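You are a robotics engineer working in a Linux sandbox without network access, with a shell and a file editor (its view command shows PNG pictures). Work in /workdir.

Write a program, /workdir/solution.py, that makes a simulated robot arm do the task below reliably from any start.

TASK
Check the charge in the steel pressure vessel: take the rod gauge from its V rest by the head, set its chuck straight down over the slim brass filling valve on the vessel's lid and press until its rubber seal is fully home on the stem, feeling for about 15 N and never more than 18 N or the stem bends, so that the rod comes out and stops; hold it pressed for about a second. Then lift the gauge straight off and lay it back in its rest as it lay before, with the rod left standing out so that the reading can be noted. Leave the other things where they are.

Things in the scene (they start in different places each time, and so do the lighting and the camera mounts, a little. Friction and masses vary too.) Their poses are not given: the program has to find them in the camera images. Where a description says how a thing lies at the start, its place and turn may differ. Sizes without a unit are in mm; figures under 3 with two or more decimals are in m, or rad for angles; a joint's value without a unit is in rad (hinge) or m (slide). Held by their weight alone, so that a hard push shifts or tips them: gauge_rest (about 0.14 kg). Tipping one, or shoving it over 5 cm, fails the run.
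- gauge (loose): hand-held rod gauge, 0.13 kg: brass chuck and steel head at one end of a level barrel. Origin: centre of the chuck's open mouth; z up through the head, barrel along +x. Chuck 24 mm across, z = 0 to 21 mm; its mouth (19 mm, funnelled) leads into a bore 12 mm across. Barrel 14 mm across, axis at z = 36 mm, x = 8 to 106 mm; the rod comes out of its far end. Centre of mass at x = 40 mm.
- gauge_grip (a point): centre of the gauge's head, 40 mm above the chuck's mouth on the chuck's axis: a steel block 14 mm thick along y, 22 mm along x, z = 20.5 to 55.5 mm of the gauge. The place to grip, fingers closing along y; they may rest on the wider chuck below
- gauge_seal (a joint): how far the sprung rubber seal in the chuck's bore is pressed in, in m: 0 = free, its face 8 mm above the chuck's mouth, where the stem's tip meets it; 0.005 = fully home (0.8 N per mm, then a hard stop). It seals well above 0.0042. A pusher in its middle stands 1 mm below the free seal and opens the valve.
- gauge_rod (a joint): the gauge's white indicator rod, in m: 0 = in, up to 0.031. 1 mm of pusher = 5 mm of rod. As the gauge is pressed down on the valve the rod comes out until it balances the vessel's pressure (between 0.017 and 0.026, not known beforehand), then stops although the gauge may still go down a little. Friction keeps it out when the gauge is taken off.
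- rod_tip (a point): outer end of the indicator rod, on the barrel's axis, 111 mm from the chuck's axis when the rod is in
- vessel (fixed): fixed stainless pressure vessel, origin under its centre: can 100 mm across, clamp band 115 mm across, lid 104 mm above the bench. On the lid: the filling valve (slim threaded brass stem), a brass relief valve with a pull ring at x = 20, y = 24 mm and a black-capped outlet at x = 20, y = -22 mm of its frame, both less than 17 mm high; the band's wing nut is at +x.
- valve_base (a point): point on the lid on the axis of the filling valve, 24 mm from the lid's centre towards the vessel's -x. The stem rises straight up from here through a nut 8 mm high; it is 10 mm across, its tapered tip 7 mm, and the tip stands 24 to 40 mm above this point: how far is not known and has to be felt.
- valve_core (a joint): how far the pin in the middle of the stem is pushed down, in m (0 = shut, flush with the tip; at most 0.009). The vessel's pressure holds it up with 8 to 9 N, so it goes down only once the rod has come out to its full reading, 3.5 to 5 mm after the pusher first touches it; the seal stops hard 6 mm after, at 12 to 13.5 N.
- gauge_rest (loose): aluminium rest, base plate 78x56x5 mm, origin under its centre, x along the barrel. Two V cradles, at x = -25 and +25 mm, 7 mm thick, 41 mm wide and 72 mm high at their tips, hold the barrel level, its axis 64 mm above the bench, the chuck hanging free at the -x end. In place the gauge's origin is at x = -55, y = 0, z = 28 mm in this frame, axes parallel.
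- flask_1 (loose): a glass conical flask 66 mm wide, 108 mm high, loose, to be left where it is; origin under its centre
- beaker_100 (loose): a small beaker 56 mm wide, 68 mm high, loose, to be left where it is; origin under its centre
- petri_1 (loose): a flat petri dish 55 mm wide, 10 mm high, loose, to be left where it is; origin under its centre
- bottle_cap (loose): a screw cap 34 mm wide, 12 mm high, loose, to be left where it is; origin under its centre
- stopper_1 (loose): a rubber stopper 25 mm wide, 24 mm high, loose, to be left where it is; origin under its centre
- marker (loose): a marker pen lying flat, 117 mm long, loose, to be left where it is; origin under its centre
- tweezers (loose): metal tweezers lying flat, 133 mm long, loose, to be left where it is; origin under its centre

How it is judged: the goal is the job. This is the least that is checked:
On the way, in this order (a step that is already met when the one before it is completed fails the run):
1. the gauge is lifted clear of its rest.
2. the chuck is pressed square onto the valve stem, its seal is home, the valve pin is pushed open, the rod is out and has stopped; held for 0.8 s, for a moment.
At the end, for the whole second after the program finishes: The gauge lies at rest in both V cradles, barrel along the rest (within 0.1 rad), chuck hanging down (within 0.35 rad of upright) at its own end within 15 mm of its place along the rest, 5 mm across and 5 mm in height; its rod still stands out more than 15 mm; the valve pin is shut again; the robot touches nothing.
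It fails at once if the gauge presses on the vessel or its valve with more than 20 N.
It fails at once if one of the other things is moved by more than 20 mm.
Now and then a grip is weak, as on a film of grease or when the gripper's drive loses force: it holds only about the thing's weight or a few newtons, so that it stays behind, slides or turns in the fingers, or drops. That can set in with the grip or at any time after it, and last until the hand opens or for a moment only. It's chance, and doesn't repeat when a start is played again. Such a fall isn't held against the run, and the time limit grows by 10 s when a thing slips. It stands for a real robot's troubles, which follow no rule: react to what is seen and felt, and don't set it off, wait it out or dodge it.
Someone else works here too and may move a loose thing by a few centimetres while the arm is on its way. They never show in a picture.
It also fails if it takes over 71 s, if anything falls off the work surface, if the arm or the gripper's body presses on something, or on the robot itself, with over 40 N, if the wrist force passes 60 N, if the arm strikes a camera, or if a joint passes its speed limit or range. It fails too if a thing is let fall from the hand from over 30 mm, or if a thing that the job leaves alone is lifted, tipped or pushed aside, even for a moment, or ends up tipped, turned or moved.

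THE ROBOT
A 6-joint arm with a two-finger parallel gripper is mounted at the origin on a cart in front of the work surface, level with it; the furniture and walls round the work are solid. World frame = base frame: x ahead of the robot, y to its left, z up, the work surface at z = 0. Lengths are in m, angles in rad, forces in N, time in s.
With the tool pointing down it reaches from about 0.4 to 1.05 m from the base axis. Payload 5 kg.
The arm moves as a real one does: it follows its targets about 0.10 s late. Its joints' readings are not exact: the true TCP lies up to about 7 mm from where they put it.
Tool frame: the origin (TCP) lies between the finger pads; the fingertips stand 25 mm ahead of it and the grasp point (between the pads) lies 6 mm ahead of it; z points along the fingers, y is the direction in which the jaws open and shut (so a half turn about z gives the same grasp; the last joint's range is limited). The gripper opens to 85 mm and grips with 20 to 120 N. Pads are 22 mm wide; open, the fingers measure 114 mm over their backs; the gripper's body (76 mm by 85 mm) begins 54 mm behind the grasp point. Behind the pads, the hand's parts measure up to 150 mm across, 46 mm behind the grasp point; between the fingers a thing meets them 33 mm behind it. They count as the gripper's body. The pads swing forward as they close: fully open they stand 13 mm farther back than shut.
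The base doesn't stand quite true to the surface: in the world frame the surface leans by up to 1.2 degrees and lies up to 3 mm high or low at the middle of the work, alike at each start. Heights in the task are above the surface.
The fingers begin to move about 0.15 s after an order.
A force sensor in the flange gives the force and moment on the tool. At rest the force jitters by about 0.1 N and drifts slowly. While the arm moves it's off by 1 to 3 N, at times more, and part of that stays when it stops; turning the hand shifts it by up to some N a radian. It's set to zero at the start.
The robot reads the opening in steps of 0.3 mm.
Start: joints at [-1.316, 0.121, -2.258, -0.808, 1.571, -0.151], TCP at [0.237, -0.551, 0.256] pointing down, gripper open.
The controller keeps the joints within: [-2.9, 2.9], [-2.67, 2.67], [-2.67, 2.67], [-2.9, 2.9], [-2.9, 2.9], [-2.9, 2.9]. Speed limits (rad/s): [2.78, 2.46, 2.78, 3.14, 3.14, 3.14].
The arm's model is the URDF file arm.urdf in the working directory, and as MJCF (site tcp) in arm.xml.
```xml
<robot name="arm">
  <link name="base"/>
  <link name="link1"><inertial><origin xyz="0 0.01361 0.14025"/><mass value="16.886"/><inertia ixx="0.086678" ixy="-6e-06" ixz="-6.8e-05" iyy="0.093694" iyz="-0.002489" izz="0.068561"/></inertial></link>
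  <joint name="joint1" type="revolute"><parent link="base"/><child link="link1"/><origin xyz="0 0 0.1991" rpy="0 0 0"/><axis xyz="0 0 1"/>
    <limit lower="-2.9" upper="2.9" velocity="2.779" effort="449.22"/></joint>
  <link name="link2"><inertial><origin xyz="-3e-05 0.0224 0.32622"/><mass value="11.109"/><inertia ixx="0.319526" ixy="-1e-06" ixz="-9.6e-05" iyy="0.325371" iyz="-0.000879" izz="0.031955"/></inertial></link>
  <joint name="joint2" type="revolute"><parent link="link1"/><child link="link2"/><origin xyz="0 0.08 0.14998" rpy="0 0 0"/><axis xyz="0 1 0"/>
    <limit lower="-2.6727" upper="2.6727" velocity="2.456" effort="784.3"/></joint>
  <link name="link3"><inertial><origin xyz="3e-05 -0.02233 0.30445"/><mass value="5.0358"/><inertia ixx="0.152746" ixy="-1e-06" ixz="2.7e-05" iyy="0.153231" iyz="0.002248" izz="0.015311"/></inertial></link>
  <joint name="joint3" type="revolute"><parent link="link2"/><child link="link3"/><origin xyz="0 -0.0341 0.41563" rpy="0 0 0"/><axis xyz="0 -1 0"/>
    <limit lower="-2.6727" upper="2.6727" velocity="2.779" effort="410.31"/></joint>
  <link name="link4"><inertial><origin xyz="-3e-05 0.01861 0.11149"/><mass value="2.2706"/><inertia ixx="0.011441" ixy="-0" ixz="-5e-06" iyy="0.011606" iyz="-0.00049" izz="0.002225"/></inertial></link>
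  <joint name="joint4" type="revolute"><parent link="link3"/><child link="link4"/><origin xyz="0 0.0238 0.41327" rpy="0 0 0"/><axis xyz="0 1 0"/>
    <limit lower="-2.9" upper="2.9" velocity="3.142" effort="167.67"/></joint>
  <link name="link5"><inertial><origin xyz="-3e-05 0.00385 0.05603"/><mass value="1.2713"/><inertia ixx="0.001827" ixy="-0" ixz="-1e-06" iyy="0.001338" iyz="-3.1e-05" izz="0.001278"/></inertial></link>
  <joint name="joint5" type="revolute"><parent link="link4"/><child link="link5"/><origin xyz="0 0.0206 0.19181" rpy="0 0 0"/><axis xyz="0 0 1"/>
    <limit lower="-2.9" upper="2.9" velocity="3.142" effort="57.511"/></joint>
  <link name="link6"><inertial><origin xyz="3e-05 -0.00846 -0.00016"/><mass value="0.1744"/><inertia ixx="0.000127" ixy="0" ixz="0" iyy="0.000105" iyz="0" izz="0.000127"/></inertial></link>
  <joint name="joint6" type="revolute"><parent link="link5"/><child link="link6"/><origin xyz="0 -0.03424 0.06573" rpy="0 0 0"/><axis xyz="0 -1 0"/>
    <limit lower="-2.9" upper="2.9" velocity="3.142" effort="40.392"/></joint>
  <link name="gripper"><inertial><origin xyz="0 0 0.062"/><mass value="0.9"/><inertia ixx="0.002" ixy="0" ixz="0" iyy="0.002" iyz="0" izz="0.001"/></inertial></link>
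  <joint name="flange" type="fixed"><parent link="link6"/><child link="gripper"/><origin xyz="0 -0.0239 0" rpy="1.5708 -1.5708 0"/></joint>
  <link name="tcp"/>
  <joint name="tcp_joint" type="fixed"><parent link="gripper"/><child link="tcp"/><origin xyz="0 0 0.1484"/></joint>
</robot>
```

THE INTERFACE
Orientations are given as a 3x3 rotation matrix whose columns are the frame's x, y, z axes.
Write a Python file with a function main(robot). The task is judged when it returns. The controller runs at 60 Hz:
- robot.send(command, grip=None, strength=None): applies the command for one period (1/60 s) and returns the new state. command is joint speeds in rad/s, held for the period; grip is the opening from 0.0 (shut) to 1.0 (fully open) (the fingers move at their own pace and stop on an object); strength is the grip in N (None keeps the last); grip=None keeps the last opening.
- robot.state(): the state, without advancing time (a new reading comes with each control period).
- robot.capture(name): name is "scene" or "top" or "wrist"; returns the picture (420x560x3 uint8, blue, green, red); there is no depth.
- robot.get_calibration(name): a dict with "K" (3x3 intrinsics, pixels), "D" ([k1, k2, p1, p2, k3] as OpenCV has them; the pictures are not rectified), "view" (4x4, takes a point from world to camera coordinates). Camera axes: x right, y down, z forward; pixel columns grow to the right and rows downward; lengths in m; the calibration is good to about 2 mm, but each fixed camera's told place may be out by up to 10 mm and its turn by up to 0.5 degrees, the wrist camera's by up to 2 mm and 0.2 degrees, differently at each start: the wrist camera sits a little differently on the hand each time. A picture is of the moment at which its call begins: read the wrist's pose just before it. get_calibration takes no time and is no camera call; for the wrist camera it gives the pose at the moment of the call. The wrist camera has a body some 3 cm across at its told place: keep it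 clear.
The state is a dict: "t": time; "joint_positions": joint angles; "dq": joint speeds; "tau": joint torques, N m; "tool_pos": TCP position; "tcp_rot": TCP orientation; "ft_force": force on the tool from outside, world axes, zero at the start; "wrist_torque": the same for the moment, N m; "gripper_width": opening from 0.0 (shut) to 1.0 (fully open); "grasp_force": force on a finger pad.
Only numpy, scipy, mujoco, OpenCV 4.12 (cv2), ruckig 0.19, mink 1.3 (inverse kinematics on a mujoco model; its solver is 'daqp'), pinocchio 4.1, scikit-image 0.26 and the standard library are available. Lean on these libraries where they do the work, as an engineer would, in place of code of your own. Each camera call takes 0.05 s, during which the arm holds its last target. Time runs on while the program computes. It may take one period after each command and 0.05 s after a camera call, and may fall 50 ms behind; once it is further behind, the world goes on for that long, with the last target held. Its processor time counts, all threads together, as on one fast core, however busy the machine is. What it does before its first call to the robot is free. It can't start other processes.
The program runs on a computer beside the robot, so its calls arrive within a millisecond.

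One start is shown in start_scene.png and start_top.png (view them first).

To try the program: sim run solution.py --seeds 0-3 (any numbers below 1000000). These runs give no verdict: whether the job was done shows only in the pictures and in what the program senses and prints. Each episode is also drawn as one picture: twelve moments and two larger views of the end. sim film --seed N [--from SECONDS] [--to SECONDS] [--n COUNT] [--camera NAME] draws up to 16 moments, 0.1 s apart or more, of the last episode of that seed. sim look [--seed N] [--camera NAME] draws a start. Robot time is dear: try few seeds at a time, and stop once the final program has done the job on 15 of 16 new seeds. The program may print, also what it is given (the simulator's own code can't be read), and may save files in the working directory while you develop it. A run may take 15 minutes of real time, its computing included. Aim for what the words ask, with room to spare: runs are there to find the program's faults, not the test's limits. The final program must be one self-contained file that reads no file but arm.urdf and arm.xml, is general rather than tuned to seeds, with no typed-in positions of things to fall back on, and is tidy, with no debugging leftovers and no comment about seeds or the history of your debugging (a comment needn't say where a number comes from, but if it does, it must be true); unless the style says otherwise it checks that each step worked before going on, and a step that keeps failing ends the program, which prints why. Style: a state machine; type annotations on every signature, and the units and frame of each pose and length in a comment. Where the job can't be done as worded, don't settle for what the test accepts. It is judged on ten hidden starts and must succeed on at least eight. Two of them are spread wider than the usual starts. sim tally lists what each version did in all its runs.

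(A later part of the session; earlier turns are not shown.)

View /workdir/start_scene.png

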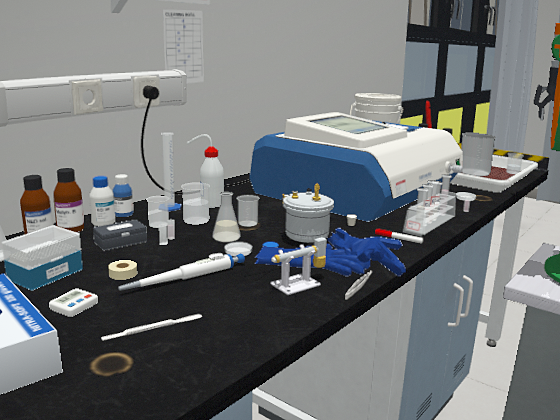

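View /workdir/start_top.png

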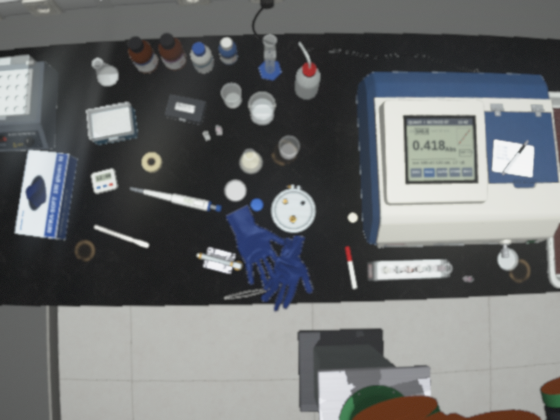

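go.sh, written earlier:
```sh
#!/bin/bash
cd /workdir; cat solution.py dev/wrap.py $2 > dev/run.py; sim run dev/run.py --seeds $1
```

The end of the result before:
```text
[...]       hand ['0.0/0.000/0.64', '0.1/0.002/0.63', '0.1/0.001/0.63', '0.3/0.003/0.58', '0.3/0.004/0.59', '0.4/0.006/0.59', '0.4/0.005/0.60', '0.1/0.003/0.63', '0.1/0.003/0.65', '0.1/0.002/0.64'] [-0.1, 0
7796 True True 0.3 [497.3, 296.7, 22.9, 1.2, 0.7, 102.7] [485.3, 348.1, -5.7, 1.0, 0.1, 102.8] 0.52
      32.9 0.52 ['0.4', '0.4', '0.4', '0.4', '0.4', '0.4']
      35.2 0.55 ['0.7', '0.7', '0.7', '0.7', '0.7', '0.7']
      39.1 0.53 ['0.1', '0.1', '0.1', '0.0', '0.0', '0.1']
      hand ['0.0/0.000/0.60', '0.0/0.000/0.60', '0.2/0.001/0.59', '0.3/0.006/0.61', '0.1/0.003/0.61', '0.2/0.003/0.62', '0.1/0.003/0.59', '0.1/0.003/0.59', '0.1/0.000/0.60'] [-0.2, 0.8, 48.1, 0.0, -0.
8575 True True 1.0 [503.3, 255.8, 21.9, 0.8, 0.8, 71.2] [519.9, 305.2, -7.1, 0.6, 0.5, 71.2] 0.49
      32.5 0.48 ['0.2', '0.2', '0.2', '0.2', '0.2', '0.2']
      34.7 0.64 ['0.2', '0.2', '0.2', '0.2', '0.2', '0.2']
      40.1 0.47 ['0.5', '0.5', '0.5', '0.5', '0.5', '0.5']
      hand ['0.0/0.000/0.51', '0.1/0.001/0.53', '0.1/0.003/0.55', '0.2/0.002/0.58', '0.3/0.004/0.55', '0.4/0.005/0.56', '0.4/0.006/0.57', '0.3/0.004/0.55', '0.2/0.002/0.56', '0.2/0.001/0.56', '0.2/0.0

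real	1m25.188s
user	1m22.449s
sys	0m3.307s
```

```bash
cd /workdir && cat solution.py
```

```bash
cd /workdir && cat dev/go.sh dev/wrap.py dev/lg.py dev/sh.py dev/fz.py; sim tally; ls . dev
```

```text
"""Read a pressure vessel's charge with a rod gauge, then lay the gauge back in its rest.

Units are m, rad, N and s, except where a comment says mm or px. A pose is a 4x4 matrix
that takes points from a thing's own frame to the world frame (the robot's base frame),
unless its comment names another frame.
"""
from __future__ import annotations

from collections import deque
from enum import Enum, auto
from typing import Any, Callable, NamedTuple, Sequence

import cv2
import mink
import mujoco
import numpy as np
import ruckig
from scipy.optimize import least_squares
from scipy.spatial.transform import Rotation

Array = np.ndarray
Vector = Sequence[float] | Array

cv2.setNumThreads(1)

MM = 1e-3  # m
PERIOD = 1 / 60  # s, one control period
UP = np.array([0.0, 0.0, 1.0])  # world frame


# ---------------------------------------------------------------- poses

def shift(x: float, y: float, z: float) -> Array:
    """Pose that only translates, by x, y, z (m)."""
    pose = np.eye(4)
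    pose[:3, 3] = x, y, z
    return pose


def turn(x: float, y: float, z: float) -> Array:
    """Pose that only rotates, by the rotation vector x, y, z (rad)."""
    pose = np.eye(4)
    pose[:3, :3] = Rotation.from_rotvec([x, y, z]).as_matrix()
    return pose


def placed(pose: Array, position: Vector) -> Array:
    """The pose's orientation at another position (m, same frame as the pose)."""
    moved = pose.copy()
    moved[:3, 3] = position
    return moved


def at_height(pose: Array, z: float) -> Array:
    """The pose moved vertically to the height z (m, world frame)."""
    return placed(pose, (pose[0, 3], pose[1, 3], z))


def apply(pose: Array, points: Vector) -> Array:
    """Points (m) of the pose's own frame, in its parent frame."""
    return np.asarray(points) @ pose[:3, :3].T + pose[:3, 3]


def inverse(pose: Array) -> Array:
    return np.linalg.inv(pose)


def heading(pose: Array) -> float:
    """Direction of the pose's x axis about the vertical (rad, world frame)."""
    return float(np.arctan2(pose[1, 0], pose[0, 0]))


def levelled(pose: Array) -> Array:
    """The pose with its position and heading kept and its z axis straight up."""
    return placed(turn(0, 0, heading(pose)), pose[:3, 3])


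def apart(a: Array, b: Array) -> tuple[float, float]:
    """Distance (m) and angle (rad) between two poses in the same frame."""
    step = inverse(a) @ b
    return float(np.linalg.norm(step[:3, 3])), float(Rotation.from_matrix(step[:3, :3]).magnitude())


# ---------------------------------------------------------------- pictures

class View:
    """One picture, freed of lens distortion, as maps of what is brass and what is bright metal."""

    BORDER = 10  # px added all round, so that undistorting crops nothing that matters

    def __init__(self, picture: Array, calibration: dict[str, Array]) -> None:
        self.from_world = np.array(calibration["view"])  # pose of the world in the camera frame
        self.lens = np.array(calibration["K"], float)  # px
        self.lens[:2, 2] += self.BORDER
        size = (picture.shape[1] + 2 * self.BORDER, picture.shape[0] + 2 * self.BORDER)  # px
        columns, rows = cv2.initUndistortRectifyMap(
            calibration["K"], calibration["D"], None, self.lens, size, cv2.CV_32FC1)
        self.known = ((columns > 0) & (columns < picture.shape[1] - 1)
                      & (rows > 0) & (rows < picture.shape[0] - 1)).astype(np.float32)
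        blue, green, red = cv2.split(
            cv2.remap(picture, columns, rows, cv2.INTER_LINEAR).astype(np.float32))
        # Yellow and pale are in grey levels; brass and solid run from 0 to 1 and ignore shadows;
        # light is logarithmic, so that its steps show in shadow and in glare alike.
        self.yellow = np.maximum(np.minimum(red, 1.35 * green) - blue, 0)
        self.pale = np.maximum(np.minimum(red, green) - 0.4 * np.maximum(blue - red, 0), 0)
        bench = min(np.percentile(self.pale[::8, ::8], 35), 45)
        self.brass = np.clip((self.yellow / (red + 30) - 0.06) / 0.2, 0, 1)
        self.solid = np.clip((self.pale - np.float32(bench) - 25) / 40, 0, 1)
        self.light = np.log(self.pale + 20) / 0.6

    def project(self, points: Array) -> Array:
        """Pixels of points (m, world frame)."""
        seen = apply(self.from_world, points) @ self.lens.T
        return seen[..., :2] / seen[..., 2:]

    def flatten(self, layer: Array, corner: Vector, cell: float, size: tuple[int, int]) -> Array:
        """A map redrawn on a level grid of `cell` (m) from `corner` (m, world frame) along x and y."""
        grid = np.array([[cell, 0, corner[0]], [0, cell, corner[1]], [0, 0, corner[2]], [0, 0, 1]])
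        return cv2.warpPerspective(layer, self.lens @ self.from_world[:3] @ grid, size,
                                   flags=cv2.INTER_LINEAR | cv2.WARP_INVERSE_MAP)

    def hide(self, shape: Shape, pose: Array) -> None:
        """Mark the pixels that a shape at this pose covers as telling nothing."""
        for corners in shape.parts:
            hull = cv2.convexHull(self.project(apply(pose, corners)).round().astype(np.int32))
            cv2.fillConvexPoly(self.known, hull, 0)
            cv2.polylines(self.known, [hull], True, 0, 7)


def sample(layer: Array, pixels: Array) -> Array:
    """A map's values at an n x m x 2 array of pixels."""
    return cv2.remap(layer, pixels.astype(np.float32), None, cv2.INTER_LINEAR)


# ---------------------------------------------------------------- shapes

STEEL, BRASS, PLATE = 1, 2, 3  # the rest's base plate counts apart, as things may cover it


class Outline(NamedTuple):
    points: Array  # m, the shape's frame
    pixels: Array  # px
    normals: Array  # unit vectors in the picture, from brass or bright metal to what is not
    brass: Array  # whether the edge is one of brass


class Shape:
    """A rigid thing made of convex parts, each given by its corners (mm, own frame) and its metal."""

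    def __init__(self, parts: Sequence[tuple[Array, int]]) -> None:
        self.parts = [corners * MM for corners, _ in parts]  # m, own frame
        self.metal = np.array([metal for _, metal in parts] + [0])  # the last is for a ray's miss
        spec = mujoco.MjSpec()
        for index, corners in enumerate(self.parts):
            spec.add_mesh(name=str(index), uservert=corners.ravel())
            spec.worldbody.add_geom(type=mujoco.mjtGeom.mjGEOM_MESH, meshname=str(index))
        self.model = spec.compile()
        self.data = mujoco.MjData(self.model)
        mujoco.mj_forward(self.model, self.data)

    def part_at(self, view: View, pose: Array, pixels: Array) -> Array:
        """Index of the part seen at each pixel, -1 for none."""
        camera = inverse(view.from_world @ pose)  # in the shape's frame
        rays = np.c_[pixels, np.ones(len(pixels))] @ np.linalg.inv(view.lens).T @ camera[:3, :3].T
        hit, distance = np.zeros(len(rays), np.int32), np.zeros(len(rays))
        mujoco.mj_multiRay(self.model, self.data, camera[:3, 3].copy(), rays.ravel(), None, True,
                           -1, hit, distance, None, len(rays), 10.0)
        return hit

    def outline(self, view: View, pose: Array, spacing: float = 2.5) -> Outline:
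        """Visible edges against the background or the other metal, a point every `spacing` px."""
        points, normals, owners = [], [], []
        for index, corners in enumerate(self.parts):
            pixels = view.project(apply(pose, corners))
            hull = cv2.convexHull(pixels.astype(np.float32), returnPoints=False)[:, 0]
            hull = np.r_[hull, hull[0]]
            sides = np.diff(pixels[hull], axis=0)
            lengths = np.linalg.norm(sides, axis=1)
            ends = np.r_[0, lengths.cumsum()]
            along = np.arange(spacing / 2, ends[-1], spacing)
            side = np.searchsorted(ends, along) - 1
            share = ((along - ends[side]) / lengths[side])[:, None]
            points.append(corners[hull[side]] * (1 - share) + corners[hull[side + 1]] * share)
            normals.append(np.c_[sides[side, 1], -sides[side, 0]] / lengths[side, None])
            owners.append(np.full(len(along), index))
        points, normals, owners = np.vstack(points), np.vstack(normals), np.concatenate(owners)
        pixels = view.project(apply(pose, points))
        inner = self.part_at(view, pose, pixels - 0.7 * normals)
        outer = self.metal[self.part_at(view, pose, pixels + 1.5 * normals)]
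        keep = (inner == owners) & (self.metal[inner] != outer)
        normals[outer == BRASS] *= -1
        brass = (self.metal[inner] == BRASS) | (outer == BRASS)
        return Outline(points[keep], pixels[keep], normals[keep], brass[keep])


def box(low: Vector, high: Vector, bevel: float = 0.0) -> Array:
    """Corners of a box with bevelled edges (mm)."""
    return np.unique([[x, y, z] for cut in bevel * (1 - np.eye(3))
                      for x in (low[0] + cut[0], high[0] - cut[0])
                      for y in (low[1] + cut[1], high[1] - cut[1])
                      for z in (low[2] + cut[2], high[2] - cut[2])], axis=0)


def circle(radius: float, count: int = 24) -> Array:
    """Points evenly round a circle, in the radius's unit."""
    angles = np.arange(count) * 2 * np.pi / count
    return radius * np.c_[np.cos(angles), np.sin(angles)]


def on_barrel(start: float, end: float, radius: float) -> Array:
    """Corners of a cylinder on the barrel's axis (mm, gauge frame)."""
    return np.array([[x, y, 36 + z] for x in (start, end) for y, z in circle(radius)])


# Parts in mm, each in its thing's frame. The collars, bevels and posts were measured in pictures.
GAUGE_PARTS = [
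    (np.array([[x, y, z] for z, r in ((0, 12), (19.8, 12), (21, 10)) for x, y in circle(r)]), BRASS),
    (box((-11, -6.9, 20.5), (11, 6.9, 55.3), 2.2), STEEL),
    (on_barrel(8, 13.5, 7), STEEL),
    (on_barrel(13.5, 18.9, 7.3), BRASS),
    (on_barrel(18.9, 99.4, 7), STEEL),
    (on_barrel(99.4, 106, 7.4), BRASS),
]
REST_PARTS = (
    [(box((-39, -27.9, 0), (39, 27.9, 5)), PLATE)]
    + [(box((x - 3.4, -6, 5), (x + 3.4, 6, 53)), STEEL) for x in (-25, 25)]
    + [(np.array([[x + dx, side * y, z] for dx in (-3.4, 3.4)
                  for y, z in ((0, 53.6), (17.8, 72), (20.2, 69.4), (0, 50))]), STEEL)
       for x in (-25, 25) for side in (-1, 1)])
GAUGE = Shape(GAUGE_PARTS)
REST = Shape(REST_PARTS)
SEAT = shift(-0.055, 0, 0.028)  # pose of the gauge in the rest's frame
LID_HEIGHT = 0.104  # m above the bench
VALVE_BASE = np.array([-0.024, 0, LID_HEIGHT])  # m, vessel frame


# ---------------------------------------------------------------- finding things

class Probe(NamedTuple):
    """A point (mm, the thing's frame, z above the bench) where a map should be high or low."""
    x: float
    y: float
    z: float
    layer: str
    weight: float


GAUGE_PROBES = (
    [Probe(x, 0, 66, "solid", 1) for x in range(-6, 107, 10)]
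    + [Probe(x, 0, 66, "brass", -0.7) for x in range(26, 92, 10)]
    + [Probe(102, 0, 66, "brass", 4), Probe(15, 0, 66, "brass", 3)]
    + [Probe(0, y, 48, "brass", 1) for y in (-10, 10)]
    + [Probe(-3, 0, 82, "brass", -1), Probe(-5, 0, 82, "solid", 2)]
    + [Probe(x, y, 66, "solid", -0.7) for x in (-6, 4, 104, 112) for y in (-20, 20)]
    + [Probe(x, 0, 66, "solid", -1) for x in (-24, 150)]
    + [Probe(x, y, 66, "solid", 0.4) for x in (30, 80) for y in (-14, 14)]
    + [Probe(x, y, 66, "brass", -1) for x in (15, 102) for y in (-20, 20)])
VESSEL_PROBES = (
    [Probe(x, y, 104, "solid", 1) for x, y in circle(52, 16)]
    + [Probe(x, y, 104, "solid", -0.6) for x, y in circle(64, 16)]
    + [Probe(x, y, 104, "brass", -0.4) for x, y in circle(42, 16)]
    + [Probe(x - 24, y, 112, "brass", 1.5) for x, y in circle(4, 4)]
    + [Probe(20, 24, 112, "brass", 3), Probe(20, -22, 112, "solid", -3),
       Probe(20, -22, 112, "brass", -3), Probe(0, 0, 104, "solid", 3), Probe(0, 0, 104, "brass", -2)])


def search(view: View, probes: Sequence[Probe], centre: Vector, reach: float,
           cell: float) -> tuple[Array, float]:
    """Best level pose at bench height for the probes, and its score (at most 1).

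    Tries every heading at each `cell` (m) within `reach` (m) of `centre` (m, world x and y).
    """
    count = int(2 * reach / cell) + 1
    margin = int(max(np.hypot(p.x, p.y) for p in probes) * MM / cell) + 2  # cells
    low = np.asarray(centre)[:2] - reach
    layers = {(z, name): view.flatten(getattr(view, name), (*(low - margin * cell), z * MM), cell,
                                      (count + 2 * margin,) * 2)
              for z, name in {(p.z, p.layer) for p in probes}}
    best, best_score = np.eye(4), -np.inf
    for cos, sin in circle(MM / cell, 72):
        score = np.zeros((count, count), np.float32)
        for p in probes:
            row, column = margin + round(sin * p.x + cos * p.y), margin + round(cos * p.x - sin * p.y)
            score += p.weight * layers[p.z, p.layer][row:row + count, column:column + count]
        _, top, _, place = cv2.minMaxLoc(score)
        if top > best_score:
            best = shift(*(low + cell * np.array(place)), 0) @ turn(0, 0, np.arctan2(sin, cos))
            best_score = top
    return best, best_score / sum(p.weight for p in probes if p.weight > 0)


def match(shape: Shape, view: View, poses: Sequence[Array], offsets: Array) -> Array:
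    """Of the poses, each moved by each offset (m, world frame), the one whose outline shows best."""
    best, best_score = poses[0], -np.inf
    for pose in poses:
        line = shape.outline(view, pose, 5)
        if not len(line.points):
            continue
        pixels = view.project(apply(pose, line.points)[None] + offsets[:, None])
        inner, outer = pixels - 2.5 * line.normals, pixels + 2.5 * line.normals
        step = np.where(line.brass, sample(view.brass, inner) - sample(view.brass, outer),
                        (sample(view.light, inner) - sample(view.light, outer)).clip(0, 1)
                        * sample(view.solid, inner))
        score = (step * sample(view.known, pixels) * np.where(line.brass, 2, 1)).sum(axis=1)
        if score.max() > best_score:
            best, best_score = shift(*offsets[score.argmax()]) @ pose, score.max()
    return best


def find_edges(view: View, line: Outline, reach: float) -> tuple[Array, Array]:
    """For each outline point: how far along its normal the edge is (px), and whether there is one."""
    along = np.arange(-reach - 2, reach + 2.01, 0.5)  # px
    pixels = line.pixels[:, None] + along[None, :, None] * line.normals[:, None]
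    brass = line.brass[:, None]
    kind = np.where(brass, sample(view.brass, pixels), sample(view.light, pixels))
    level = np.where(brass, sample(view.yellow, pixels), sample(view.pale, pixels))
    known = sample(view.known, pixels)
    inside = np.where(brass, 1, sample(view.solid, pixels))
    step = (kind[:, :-8] - kind[:, 8:]) * (inside * known)[:, :-8] * known[:, 8:]
    drop = np.maximum(level[:, 2:-6] - level[:, 6:-2], 0) / (level[:, :-8] + 30)
< truncated lines 321-775 >
...iddle = camera[:3, 3] - camera[:3, 2] * camera[2, 3] / camera[2, 2]  # m, world: the view's centre
        self.vessel, vessel_score = search(view, VESSEL_PROBES, middle, 0.45, 3 * MM)
        gauge, gauge_score = search(view, GAUGE_PROBES, middle, 0.45, 3 * MM)
        if vessel_score < 0.55 or gauge_score < 0.7:
            self.say("the vessel or the gauge doesn't show in the top picture")
            return State.SURVEY
        self.gauge = at_height(gauge, SEAT[2, 3])
        arm.move(at_height(arm.target, SWING_HEIGHT), FAST)
        arm.move(placed(gauge @ FLIP, (*self.vessel[:2, 3], SWING_HEIGHT)), FAST)
        return State.FIND_VALVE

    def find_valve(self) -> State:
        """Triangulate the stem's tip, with the hand turned as it will be for pressing."""
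        views, sights = [], []
        # m, from the stem along and across the barrel, and height: first the camera over it, then the tool
        for x, y, z in ((-0.073, 0.023, 0.27), (0.0, 0.0, 0.205)):
            over = placed(levelled(self.gauge), apply(self.vessel, VALVE_BASE))
            self.arm.move(at_height(over @ shift(x, y, 0) @ FLIP, z), BRISK)
            views.append(self.steady_look())
            self.vessel, _ = search(views[-1], VESSEL_PROBES, self.vessel[:2, 3], 0.04, 1.5 * MM)
            sights.append(sight_stem(views[-1], apply(self.vessel, VALVE_BASE) + 0.032 * UP))
        self.tip, miss = cross_sights(views, sights)
        offset = self.tip - apply(self.vessel, VALVE_BASE)  # m, world frame
        if miss > 1.2 * MM or np.linalg.norm(offset[:2]) > 13 * MM or abs(offset[2] - 0.030) > 0.02:
            self.say("the views of the stem's tip don't agree")
            return State.FIND_VALVE
        return State.FIND_GAUGE

    def find_gauge(self) -> State:
        """Measure the gauge and its rest from the side and from just over the head."""
        arm = self.arm
        arm.opening, arm.strength, self.held = APPROACH_OPENING, GRIP_FORCE, inverse(GRIP)
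        self.travel(levelled(self.gauge) @ shift(0.02, 0.08, 0) @ FLIP)
        views = [self.steady_look()]
        if not self.see_gauge(views[0], 0.08):
            self.say("the gauge isn't where it was seen: looking from higher up")
            arm.move(at_height(levelled(self.gauge) @ FLIP, 0.3), BRISK)
            self.see_gauge(self.steady_look(), 0.15)
            return State.FIND_GAUGE
        first = self.gauge
        self.travel(levelled(first) @ GRIP)
        arm.move(shift(0, 0, 0.05) @ levelled(first) @ GRIP, BRISK)
        views.append(self.steady_look())
        if not self.see_gauge(views[1], 0.06) or apart(self.gauge, first)[0] > 5 * MM:
            self.say("the gauge has been moved")
            return State.FIND_GAUGE
        self.gauge = fit(GAUGE, views, self.gauge, (0.01, 0.01, 0.005, 0.03, 0.01, 0.1)).pose
        for view in views:
            view.hide(GAUGE, self.gauge)
        under = levelled(self.gauge) @ inverse(SEAT)
        guess = match(REST, views[0], [under], np.outer(np.arange(-20, 21) * MM, under[:3, 0]))
        self.rest = fit(REST, views, guess, (5 * MM, 1 * MM, 1 * MM, 0.01, 0.01, 0.005)).pose
        if self.seat is None:
            self.seat = shift((inverse(self.rest) @ self.gauge)[0, 3], 0, SEAT[2, 3])
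        return State.GRASP

    def grasp(self) -> State:
        """Lower the fingers round the head, look once more and close them."""
        arm = self.arm
        arm.move(self.gauge @ GRIP, GENTLE, arm.pushed(6.0))
        seen = fit(GAUGE, [self.steady_look()], self.gauge, (3 * MM, 3 * MM, 2 * MM, 0.005, 0.005, 0.02))
        if seen.brass_support < 0.3 or apart(seen.pose @ GRIP, arm.pose)[0] > 3 * MM:
            self.say("the head isn't between the fingers")
            return State.FIND_GAUGE
        guess = placed(inverse(GRIP), (inverse(arm.pose) @ seen.pose)[:3, 3])  # the pads square it up
        arm.set_fingers(0.0)
        view = arm.look()
        seen = fit(GAUGE, [view], arm.pose @ guess, (3 * MM, 3 * MM, 1 * MM, 0.0003, 0.003, 0.01))
        if not 0.011 < arm.width < 0.016 or arm.weak or seen.brass_support < 0.3:
            self.say("the fingers haven't a firm hold of the head")
            arm.set_fingers(APPROACH_OPENING)
            return State.GRASP
        self.held = inverse(arm.pose) @ seen.pose
        self.held_as_seen = self.see_in_hand(view, self.held).pose
        self.slips, arm.faltered = 0, False
        return State.LIFT

    def lift(self) -> State:
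        """Raise the gauge a little and see that it comes along."""
        arm = self.arm
        start = arm.target
        arm.move(shift(0, 0, 0.008) @ start, GENTLE)
        arm.hold(0.15)
        if not self.check_hold():
            self.say("the gauge stayed behind or turned: setting it down to grip it anew")
            arm.move(start, CREEP, arm.pushed(2.0))
            arm.set_fingers(APPROACH_OPENING)
            return State.FIND_GAUGE
        return State.FIND_REST if self.pressed else State.CARRY

    def carry(self) -> State:
        """Bring the chuck to just over the stem."""
        arm = self.arm
        self.travel(self.over_stem(-0.006))
        if not self.check_hold():
            return State.RECOVER
        arm.move(self.over_stem(-0.006), GENTLE, lambda: arm.faltered)
        arm.hold(0.2)
        return State.CENTRE if self.check_hold() else State.RECOVER

    def centre(self) -> State:
        """Lower the chuck's funnel over the stem's tip and feel its wall on four sides for the true axis."""
        arm = self.arm
        self.tare = arm.hold(0.25)
        self.aims.extend([self.stem()] * self.aims.maxlen)
        middle = FEEL_DEPTH * UP  # m, gauge frame

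        def trouble(limit: float) -> bool:
            return arm.faltered or self.load()[2] > limit

        if not self.steer_to(middle, 6 * MM, lambda: trouble(3.0)):
            self.say("the chuck doesn't go over the stem")
            return State.WITHDRAW
        walls = []  # mm, gauge frame: the tip where it met the wall
        for way in np.c_[circle(1, 4), np.zeros(4)]:
            self.steer_to(middle + 1.5 * MM * way, 9 * MM, lambda: arm.faltered)
            missed = self.steer_to(middle + 7 * MM * way, 4 * MM,
                                   lambda: trouble(8.0) or self.load() @ way > 1.2)
            if missed or trouble(8.0):
                self.say("the funnel's wall can't be felt")
                return State.WITHDRAW
            walls.append(self.stem() / MM)
        walls = np.array(walls)
        cone = least_squares(
            lambda p: np.hypot(*(walls[:, :2] - p[:2]).T) + FUNNEL_SLOPE * walls[:, 2] - p[2], [0, 0, 6])
        offset = np.r_[cone.x[:2], 0] * MM  # m, gauge frame: of the true axis
        self.tip = self.tip - self.rest[:3, :3] @ offset
        self.aims.extend([self.aims[-1] - offset] * self.aims.maxlen)
        self.steer_to(middle, 8 * MM, lambda: arm.faltered)
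        for _ in range(25):
            self.steer(np.zeros(3))
        return State.PRESS if self.check_hold() and np.abs(cone.fun).max() < 0.6 else State.WITHDRAW

    def press(self) -> State:
        """Feel down the stem until the seal meets its hard stop, and hold the set force there."""
        arm = self.arm
        trace: list[tuple[float, float]] = []  # depth (m) and push (N)
        home, held_for, deadline = False, 0.0, arm.time + 20.0
        while held_for < HOLD_TIME:
            if arm.faltered:
                if self.load()[2] < 1 or not self.regrip_on_stem():
                    return State.WITHDRAW
                trace, home = [], False
            depth, push = self.stem()[2], self.load()[2]
            blocked = push > 4 and depth < TOUCH_DEPTH - 3 * MM
            if blocked or push > PRESS_LIMIT or depth > HOME_DEPTH + 7 * MM or arm.time > deadline:
                self.say(f"the chuck didn't seat: {push:.1f} N with the stem {depth / MM:.1f} mm in")
                return State.WITHDRAW
            if push > 3 and not self.tip_felt:
                self.tip, self.tip_felt = self.tip + (TOUCH_DEPTH - depth) * self.rest[:3, 2], True
                continue
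            # The springs give under 2 N per mm: a step in force with hardly any travel is the hard stop.
            trace.append((depth, push))
            earlier = [force for at, force in trace if 0.15 * MM < depth - at < 0.4 * MM]
            home = push > 11 and (home or (depth > HOME_DEPTH - 1.5 * MM and bool(earlier)
                                           and push > np.mean(earlier) + 1.0))
            if home:  # only ever onward: reversing the joints here would jolt the force upward
                self.nudge(UP * np.clip(0.15 * MM * (PRESS_FORCE - 0.2 - push), 0, 0.25 * MM))
            elif not self.tip_felt:
                self.steer(UP * 3 * MM)
            elif depth < HOME_DEPTH:
                self.slide(np.interp(depth, (HOME_DEPTH - 2.5 * MM, HOME_DEPTH), (3 * MM, 0.3 * MM)))
            else:
                self.nudge(UP * 0.3 * MM)
            held_for = held_for + PERIOD if home and push > PRESS_FORCE - 1 else 0.0
        self.pressed = self.check_hold() or (self.see_slip() and self.square())
        self.say(f"seal home, held at {push:.1f} N (at most {max(force for _, force in trace):.1f} N)"
                 + ("" if self.pressed else ", but the chuck wasn't square"))
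        return State.WITHDRAW

    def withdraw(self) -> State:
        """Lift the gauge straight off the stem."""
        arm = self.arm
        arm.let_off()
        deadline = arm.time + 6.0
        while self.stem()[2] > 0 and arm.time < deadline:
            self.slide(-np.interp(self.stem()[2], (6 * MM, 9 * MM), (14 * MM, 4 * MM)))
        arm.move(shift(*(0.01 * self.rest[:3, 2])) @ arm.target, GENTLE)
        if not self.check_hold():
            return State.RECOVER
        return State.FIND_REST if self.pressed else State.CARRY

    def find_rest(self) -> State:
        """Look for the rest afresh, past the held gauge, in case it has been moved."""
        arm = self.arm
        self.travel(levelled(self.rest) @ shift(-0.04, 0.075, 0) @ FLIP)
        if not self.see_rest(self.steady_look(), arm.pose @ self.held):
            self.say("the rest isn't in sight: looking from its other side")
            self.travel(levelled(self.rest) @ shift(-0.04, -0.075, 0) @ FLIP)
            if not self.see_rest(self.steady_look(), arm.pose @ self.held):
                return State.FIND_REST
        return State.LAY

    def leaning(self, angle: float) -> Array:
        """The gauge's pose with its barrel on the far cradle and its head raised by `angle` (rad)."""
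        edge = np.array([0.0285 - self.seat[0, 3], 0, 0.036])  # m, gauge frame: the axis over the cradle's edge
        rise = 0.007 * (np.hypot(1, 1 / np.cos(angle)) - np.sqrt(2))  # m: a sloping barrel sits higher in a V
        return self.rest @ self.seat @ shift(*(edge + rise * UP)) @ turn(0, angle, 0) @ shift(*-edge)

    def lay(self) -> State:
        """Lower the barrel into the cradles until they bear it, and let go.

        A gauge that droops more than the hand may make up for goes on the far cradle first,
        which turns it level in a light grip as the head comes down.
        """
        arm = self.arm
        loose = arm.weak or self.slips > 1
        lean = float(np.clip(self.droop() - (0 if loose else MAX_TILT), 0, 1.3))  # rad
        rest, goal = self.rest, self.tool_for(self.leaning(lean))
        self.travel(goal)
        arm.move(shift(0, 0, 0.025) @ goal, BRISK)
        if not loose and not self.check_hold():
            return State.RECOVER
        if self.see_rest(arm.look(), arm.pose @ self.held) and apart(self.rest, rest)[0] > 4 * MM:
            self.say("the rest has been moved")
            return State.FIND_REST
        early = not arm.move(shift(0, 0, 0.004) @ goal, GENTLE, arm.pushed(3.0))
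        arm.hold(0.2)
        if not loose and not self.check_hold():
            return State.RECOVER
        if early:
            self.say("the gauge met something on its way down")
            return State.FIND_REST
        zero = arm.hold(0.15)  # N, world frame
        if lean > 0.03:
            arm.strength = PIVOT_FORCE
            arm.move(goal, CREEP, lambda: (arm.force - zero)[2] > 1.0)
            start, head = arm.target, apply(self.leaning(lean), HEAD)  # head: m, world frame
            for angle in np.linspace(lean, 0, int(lean / 0.35 / PERIOD) + 1):
                arm.step(shift(*(apply(self.leaning(angle), HEAD) - head)) @ start)
        elif arm.move(shift(0, 0, -0.005) @ goal, CREEP, lambda: (arm.force - zero)[2] > 1.0) and not loose:
            self.say("the cradles can't be felt")
            return State.FIND_REST if self.check_hold() else State.RECOVER
        arm.set_fingers(APPROACH_OPENING)
        return State.INSPECT

    def inspect(self) -> State:
        """Draw back and see that the gauge lies in its place with the rod out."""
        self.held, self.gauge = inverse(GRIP), self.rest @ self.seat
        self.travel(levelled(self.gauge) @ shift(0.03, 0.04, 0) @ FLIP)
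        view = self.steady_look()
        if not self.see_gauge(view, 0.05):
            self.say("the gauge isn't seen on its rest")
            return State.INSPECT
        if not self.pressed:
            return State.FIND_GAUGE
        reading = rod_reading(view, self.gauge)
        self.see_rest(view, self.gauge)
        off = inverse(self.rest @ self.seat) @ self.gauge  # pose in the frame of its place
        if (np.abs(off[:3, 3]) > (0.009, 0.004, 0.004)).any() or apart(off, np.eye(4))[1] > 0.15:
            self.say("the gauge doesn't lie as it did: laying it again")
            return State.FIND_GAUGE
        if reading is not None and reading < 0.0155:
            self.say(f"the rod stands out only {reading / MM:.0f} mm: pressing again")
            self.pressed = False
            return State.FIND_GAUGE
        self.say(f"gauge back within {np.linalg.norm(off[:3, 3]) / MM:.1f} mm of its place; "
                 + ("the rod can't be told from what lies behind it" if reading is None
                    else f"the rod stands out {reading / MM:.0f} mm"))
        if reading is not None and reading > 0.029:
            self.say("that is the end of its travel: the valve may not have opened, don't trust the reading")
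        return State.DONE

    def recover(self) -> State:
        """After a slip: go on if the grip is sound again, else take the gauge back to grip it anew."""
        arm = self.arm
        arm.hold(0.4)
        if not self.see_slip():
            self.say("the gauge is no longer in the hand")
            arm.set_fingers(APPROACH_OPENING)
            return State.INSPECT
        unsound = arm.weak or self.slips > 1 or abs(self.droop()) > MAX_TILT
        return State.FIND_REST if self.pressed or unsound else State.CARRY


def main(robot: Any) -> None:
    try:
        Job(robot).run()
    except Failure as failure:
        print(f"Stopped: {failure}.")
```

```text
#!/bin/bash
cd /workdir; cat solution.py dev/wrap.py $2 > dev/run.py; sim run dev/run.py --seeds $1

import pickle as _pk
class _Rec:
    def __init__(s,r): s.r=r; s.log=[]; s.shots=[]; s.job=None
    def state(s): return s.r.state()
    def get_calibration(s,n): return s.r.get_calibration(n)
    def capture(s,n):
        d=dict(cam=n,cal=s.r.get_calibration(n),st=s.r.state()); d['im']=s.r.capture(n); s.shots.append(d); return d['im']
    def send(s,c,grip=None,strength=None):
        st=s.r.send(c,grip=grip,strength=strength); s.log.append((s.job.arm.target.copy(),st)); return st
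def dbg(pose): return str(np.r_[pose[:3, 3] * 1e3, Rotation.from_matrix(pose[:3, :3]).as_euler("xyz", degrees=True)].round(1).tolist())
def _trace(job):
    line=[]
    for st in State:
        n=st.name.lower()
        if hasattr(job,n):
            def w(f=getattr(job,n),n=n):
                r=f(); ex={'survey':lambda:np.round(job.arm.camera_error*1e3,1),'find_valve':lambda:np.round(job.tip*1e3,1),'find_gauge':lambda:dbg(job.gauge)+dbg(inverse(job.rest)@job.gauge),'grasp':lambda:dbg(job.held@FLIP),'centre':lambda:np.round(job.tip*1e3,1),'press':lambda:np.round(job.stem()*1e3,2),'find_rest':lambda:dbg(job.rest),'recover':lambda:dbg(job.held@FLIP),'inspect':lambda:dbg(job.rest)+dbg(inverse(job.rest@job.seat)@job.gauge)}.get(n)
                if ex: job.say(f'   [{n}] {ex()}')
                return r
            setattr(job,n,w)
def main(robot):
    r=_Rec(robot); tag='%04d'%(int(abs(robot.get_calibration('top')['view'][:3,3]).sum()*1e7)%10000)
    print('tag',tag)
    try:
        r.job=Job(r)
        _trace(r.job)
        if '_hack' in globals(): _hack(r.job)
        r.job.run()
    except Failure as f: print('Stopped:',f)
    finally: _pk.dump((r.shots,r.log),open(f'dev/runs/{tag}.pkl','wb'))
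import sys,pickle,numpy as np
np.set_printoptions(precision=2,suppress=True,linewidth=220,floatmode='fixed')
sh,log=pickle.load(open(f'dev/runs/{sys.argv[1]}.pkl','rb')); a,b,n=float(sys.argv[2]),float(sys.argv[3]),int(sys.argv[4])
L=[l for l in log if a<=l[1]['t']<=b]
for i in range(0,len(L),n):
    T,s=L[i]; print(f"{s['t']:.2f}",T[:3,3]*1e3,(s['tool_pos']-T[:3,3])*1e3,'F',s['ft_force'],'M',s['tcp_rot'].T@s['wrist_torque']*10,f"w {s['gripper_width']*85:.1f} g {s['grasp_force']:.0f}")
import sys,pickle,numpy as np,cv2
sh,log=pickle.load(open(f'dev/runs/{sys.argv[1]}.pkl','rb')); a,b=(float(sys.argv[2]),float(sys.argv[3])) if len(sys.argv)>2 else (0,999)
ims=[cv2.putText(s['im'].copy(),f"{s['st']['t']:.1f}",(5,20),0,.7,(0,255,0),2) for s in sh if a<=s['st']['t']<=b]
k=min(4,len(ims)); ims+=[ims[0]*0]*(-len(ims)%k)
cv2.imwrite('m.png',np.vstack([np.hstack(ims[i:i+k]) for i in range(0,len(ims),k)]))
import sys,pickle,numpy as np,cv2
ims=[]
for tag in sys.argv[1:]:
    sh,log=pickle.load(open(f'dev/runs/{tag}.pkl','rb'))
    t=np.array([s['t'] for _,s in log]); z=np.array([s['tool_pos'][2] for _,s in log])*1e3; F=np.array([s['ft_force'] for _,s in log])
    k=np.argmax(np.convolve(F[:,2],np.ones(20),'same')); i=k
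    while z[i]<z[k]+9: i-=1
    j=k
    while j<len(z)-1 and z[j]<z[k]+9: j+=1
    F0=F[i-10:i+10].mean(0); G=F-F0
    im=np.full((400,1000,3),255,np.uint8)
    for f in range(-4,21,1): cv2.line(im,(0,int(330-f*16)),(1000,int(330-f*16)),(150,150,150) if f%5==0 else (235,235,235))
    for m in range(12): cv2.line(im,(m*40,0),(m*40,400),(220,220,220))
    for m in range(13): cv2.line(im,(500+m*40,0),(500+m*40,400),(220,220,220))
    for n in range(i,j):
        cv2.circle(im,(int((z[k]+9-z[n])*40),int(330-G[n,2]*16)),1,(0,0,255) if n<=k else (255,0,0),-1)
        for c,col in ((0,(0,160,0)),(1,(200,100,0)),(2,(0,0,255))): cv2.circle(im,(int(500+(t[n]-t[i])*40),int(330-G[n,c]*16)),1,col,-1)
    cv2.putText(im,tag,(5,20),0,.6,(0,0,0),1); ims.append(im)
ims+=[ims[0]*0]*(len(ims)%2)
cv2.imwrite('m.png',np.vstack([np.hstack(ims[i:i+2]) for i in range(0,len(ims),2)]))
version 1, dev/p0.py: 1 runs, on seeds 0; peak wrist force 0 N, highest fall 0 mm, largest shift of a thing to be left alone 0 mm
version 2, dev/p1.py: 1 runs, on seeds 3; peak wrist force 2 N, highest fall 0 mm, largest shift of a thing to be left alone 0 mm
version 3, dev/p2.py: 1 runs, on seeds 12; peak wrist force 6 N, highest fall 0 mm, largest shift of a thing to be left alone 0 mm
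version 4, dev/run.py: 2 runs, on seeds 0-1; peak wrist force 14 N, highest fall 0 mm, largest shift of a thing to be left alone 0 mm
version 5, dev/run.py: 4 runs, on seeds 2-5; peak wrist force 41 N, highest fall 0 mm, largest shift of a thing to be left alone 0 mm
version 6, dev/run.py: 6 runs, on seeds 4-9; peak wrist force 15 N, highest fall 0 mm, largest shift of a thing to be left alone 0 mm
version 7, dev/run.py: 3 runs, on seeds 7-9; peak wrist force 13 N, highest fall 0 mm, largest shift of a thing to be left alone 0 mm
version 8, dev/run.py: 1 runs, on seeds 8; peak wrist force 19 N, highest fall 2 mm, largest shift of a thing to be left alone 0 mm
version 9, dev/run.py: 1 runs, on seeds 8; peak wrist force 7 N, highest fall 0 mm, largest shift of a thing to be left alone 0 mm
version 10, dev/run.py: 1 runs, on seeds 8; peak wrist force 20 N, highest fall 0 mm, largest shift of a thing to be left alone 0 mm
version 11, dev/run.py: 1 runs, on seeds 8; peak wrist force 13 N, highest fall 0 mm, largest shift of a thing to be left alone 0 mm
The program as it stands hasn't run.
.:
arm.urdf
arm.xml
dev
m.png
m2.png
pics
solution.py
start_scene.png
start_top.png

dev:
base.py
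c.py
cal.py
cal2.py
d12.pkl
d3.pkl
f.py
fz.py
go.sh
h_probe.py
h_yaw.py
hi_5132.pkl
id.py
lg.py
lib.py
osc_5132.pkl
p0.py
p1.py
p2.py
pad.py
ring.py
run.py
runs
runs_a
sh.py
slip3_5132.pkl
slip_1161.pkl
slip_5132.pkl
t0.py
t1.py
t2.py
tops
v.py
v1.py
wr
wrap.py
```

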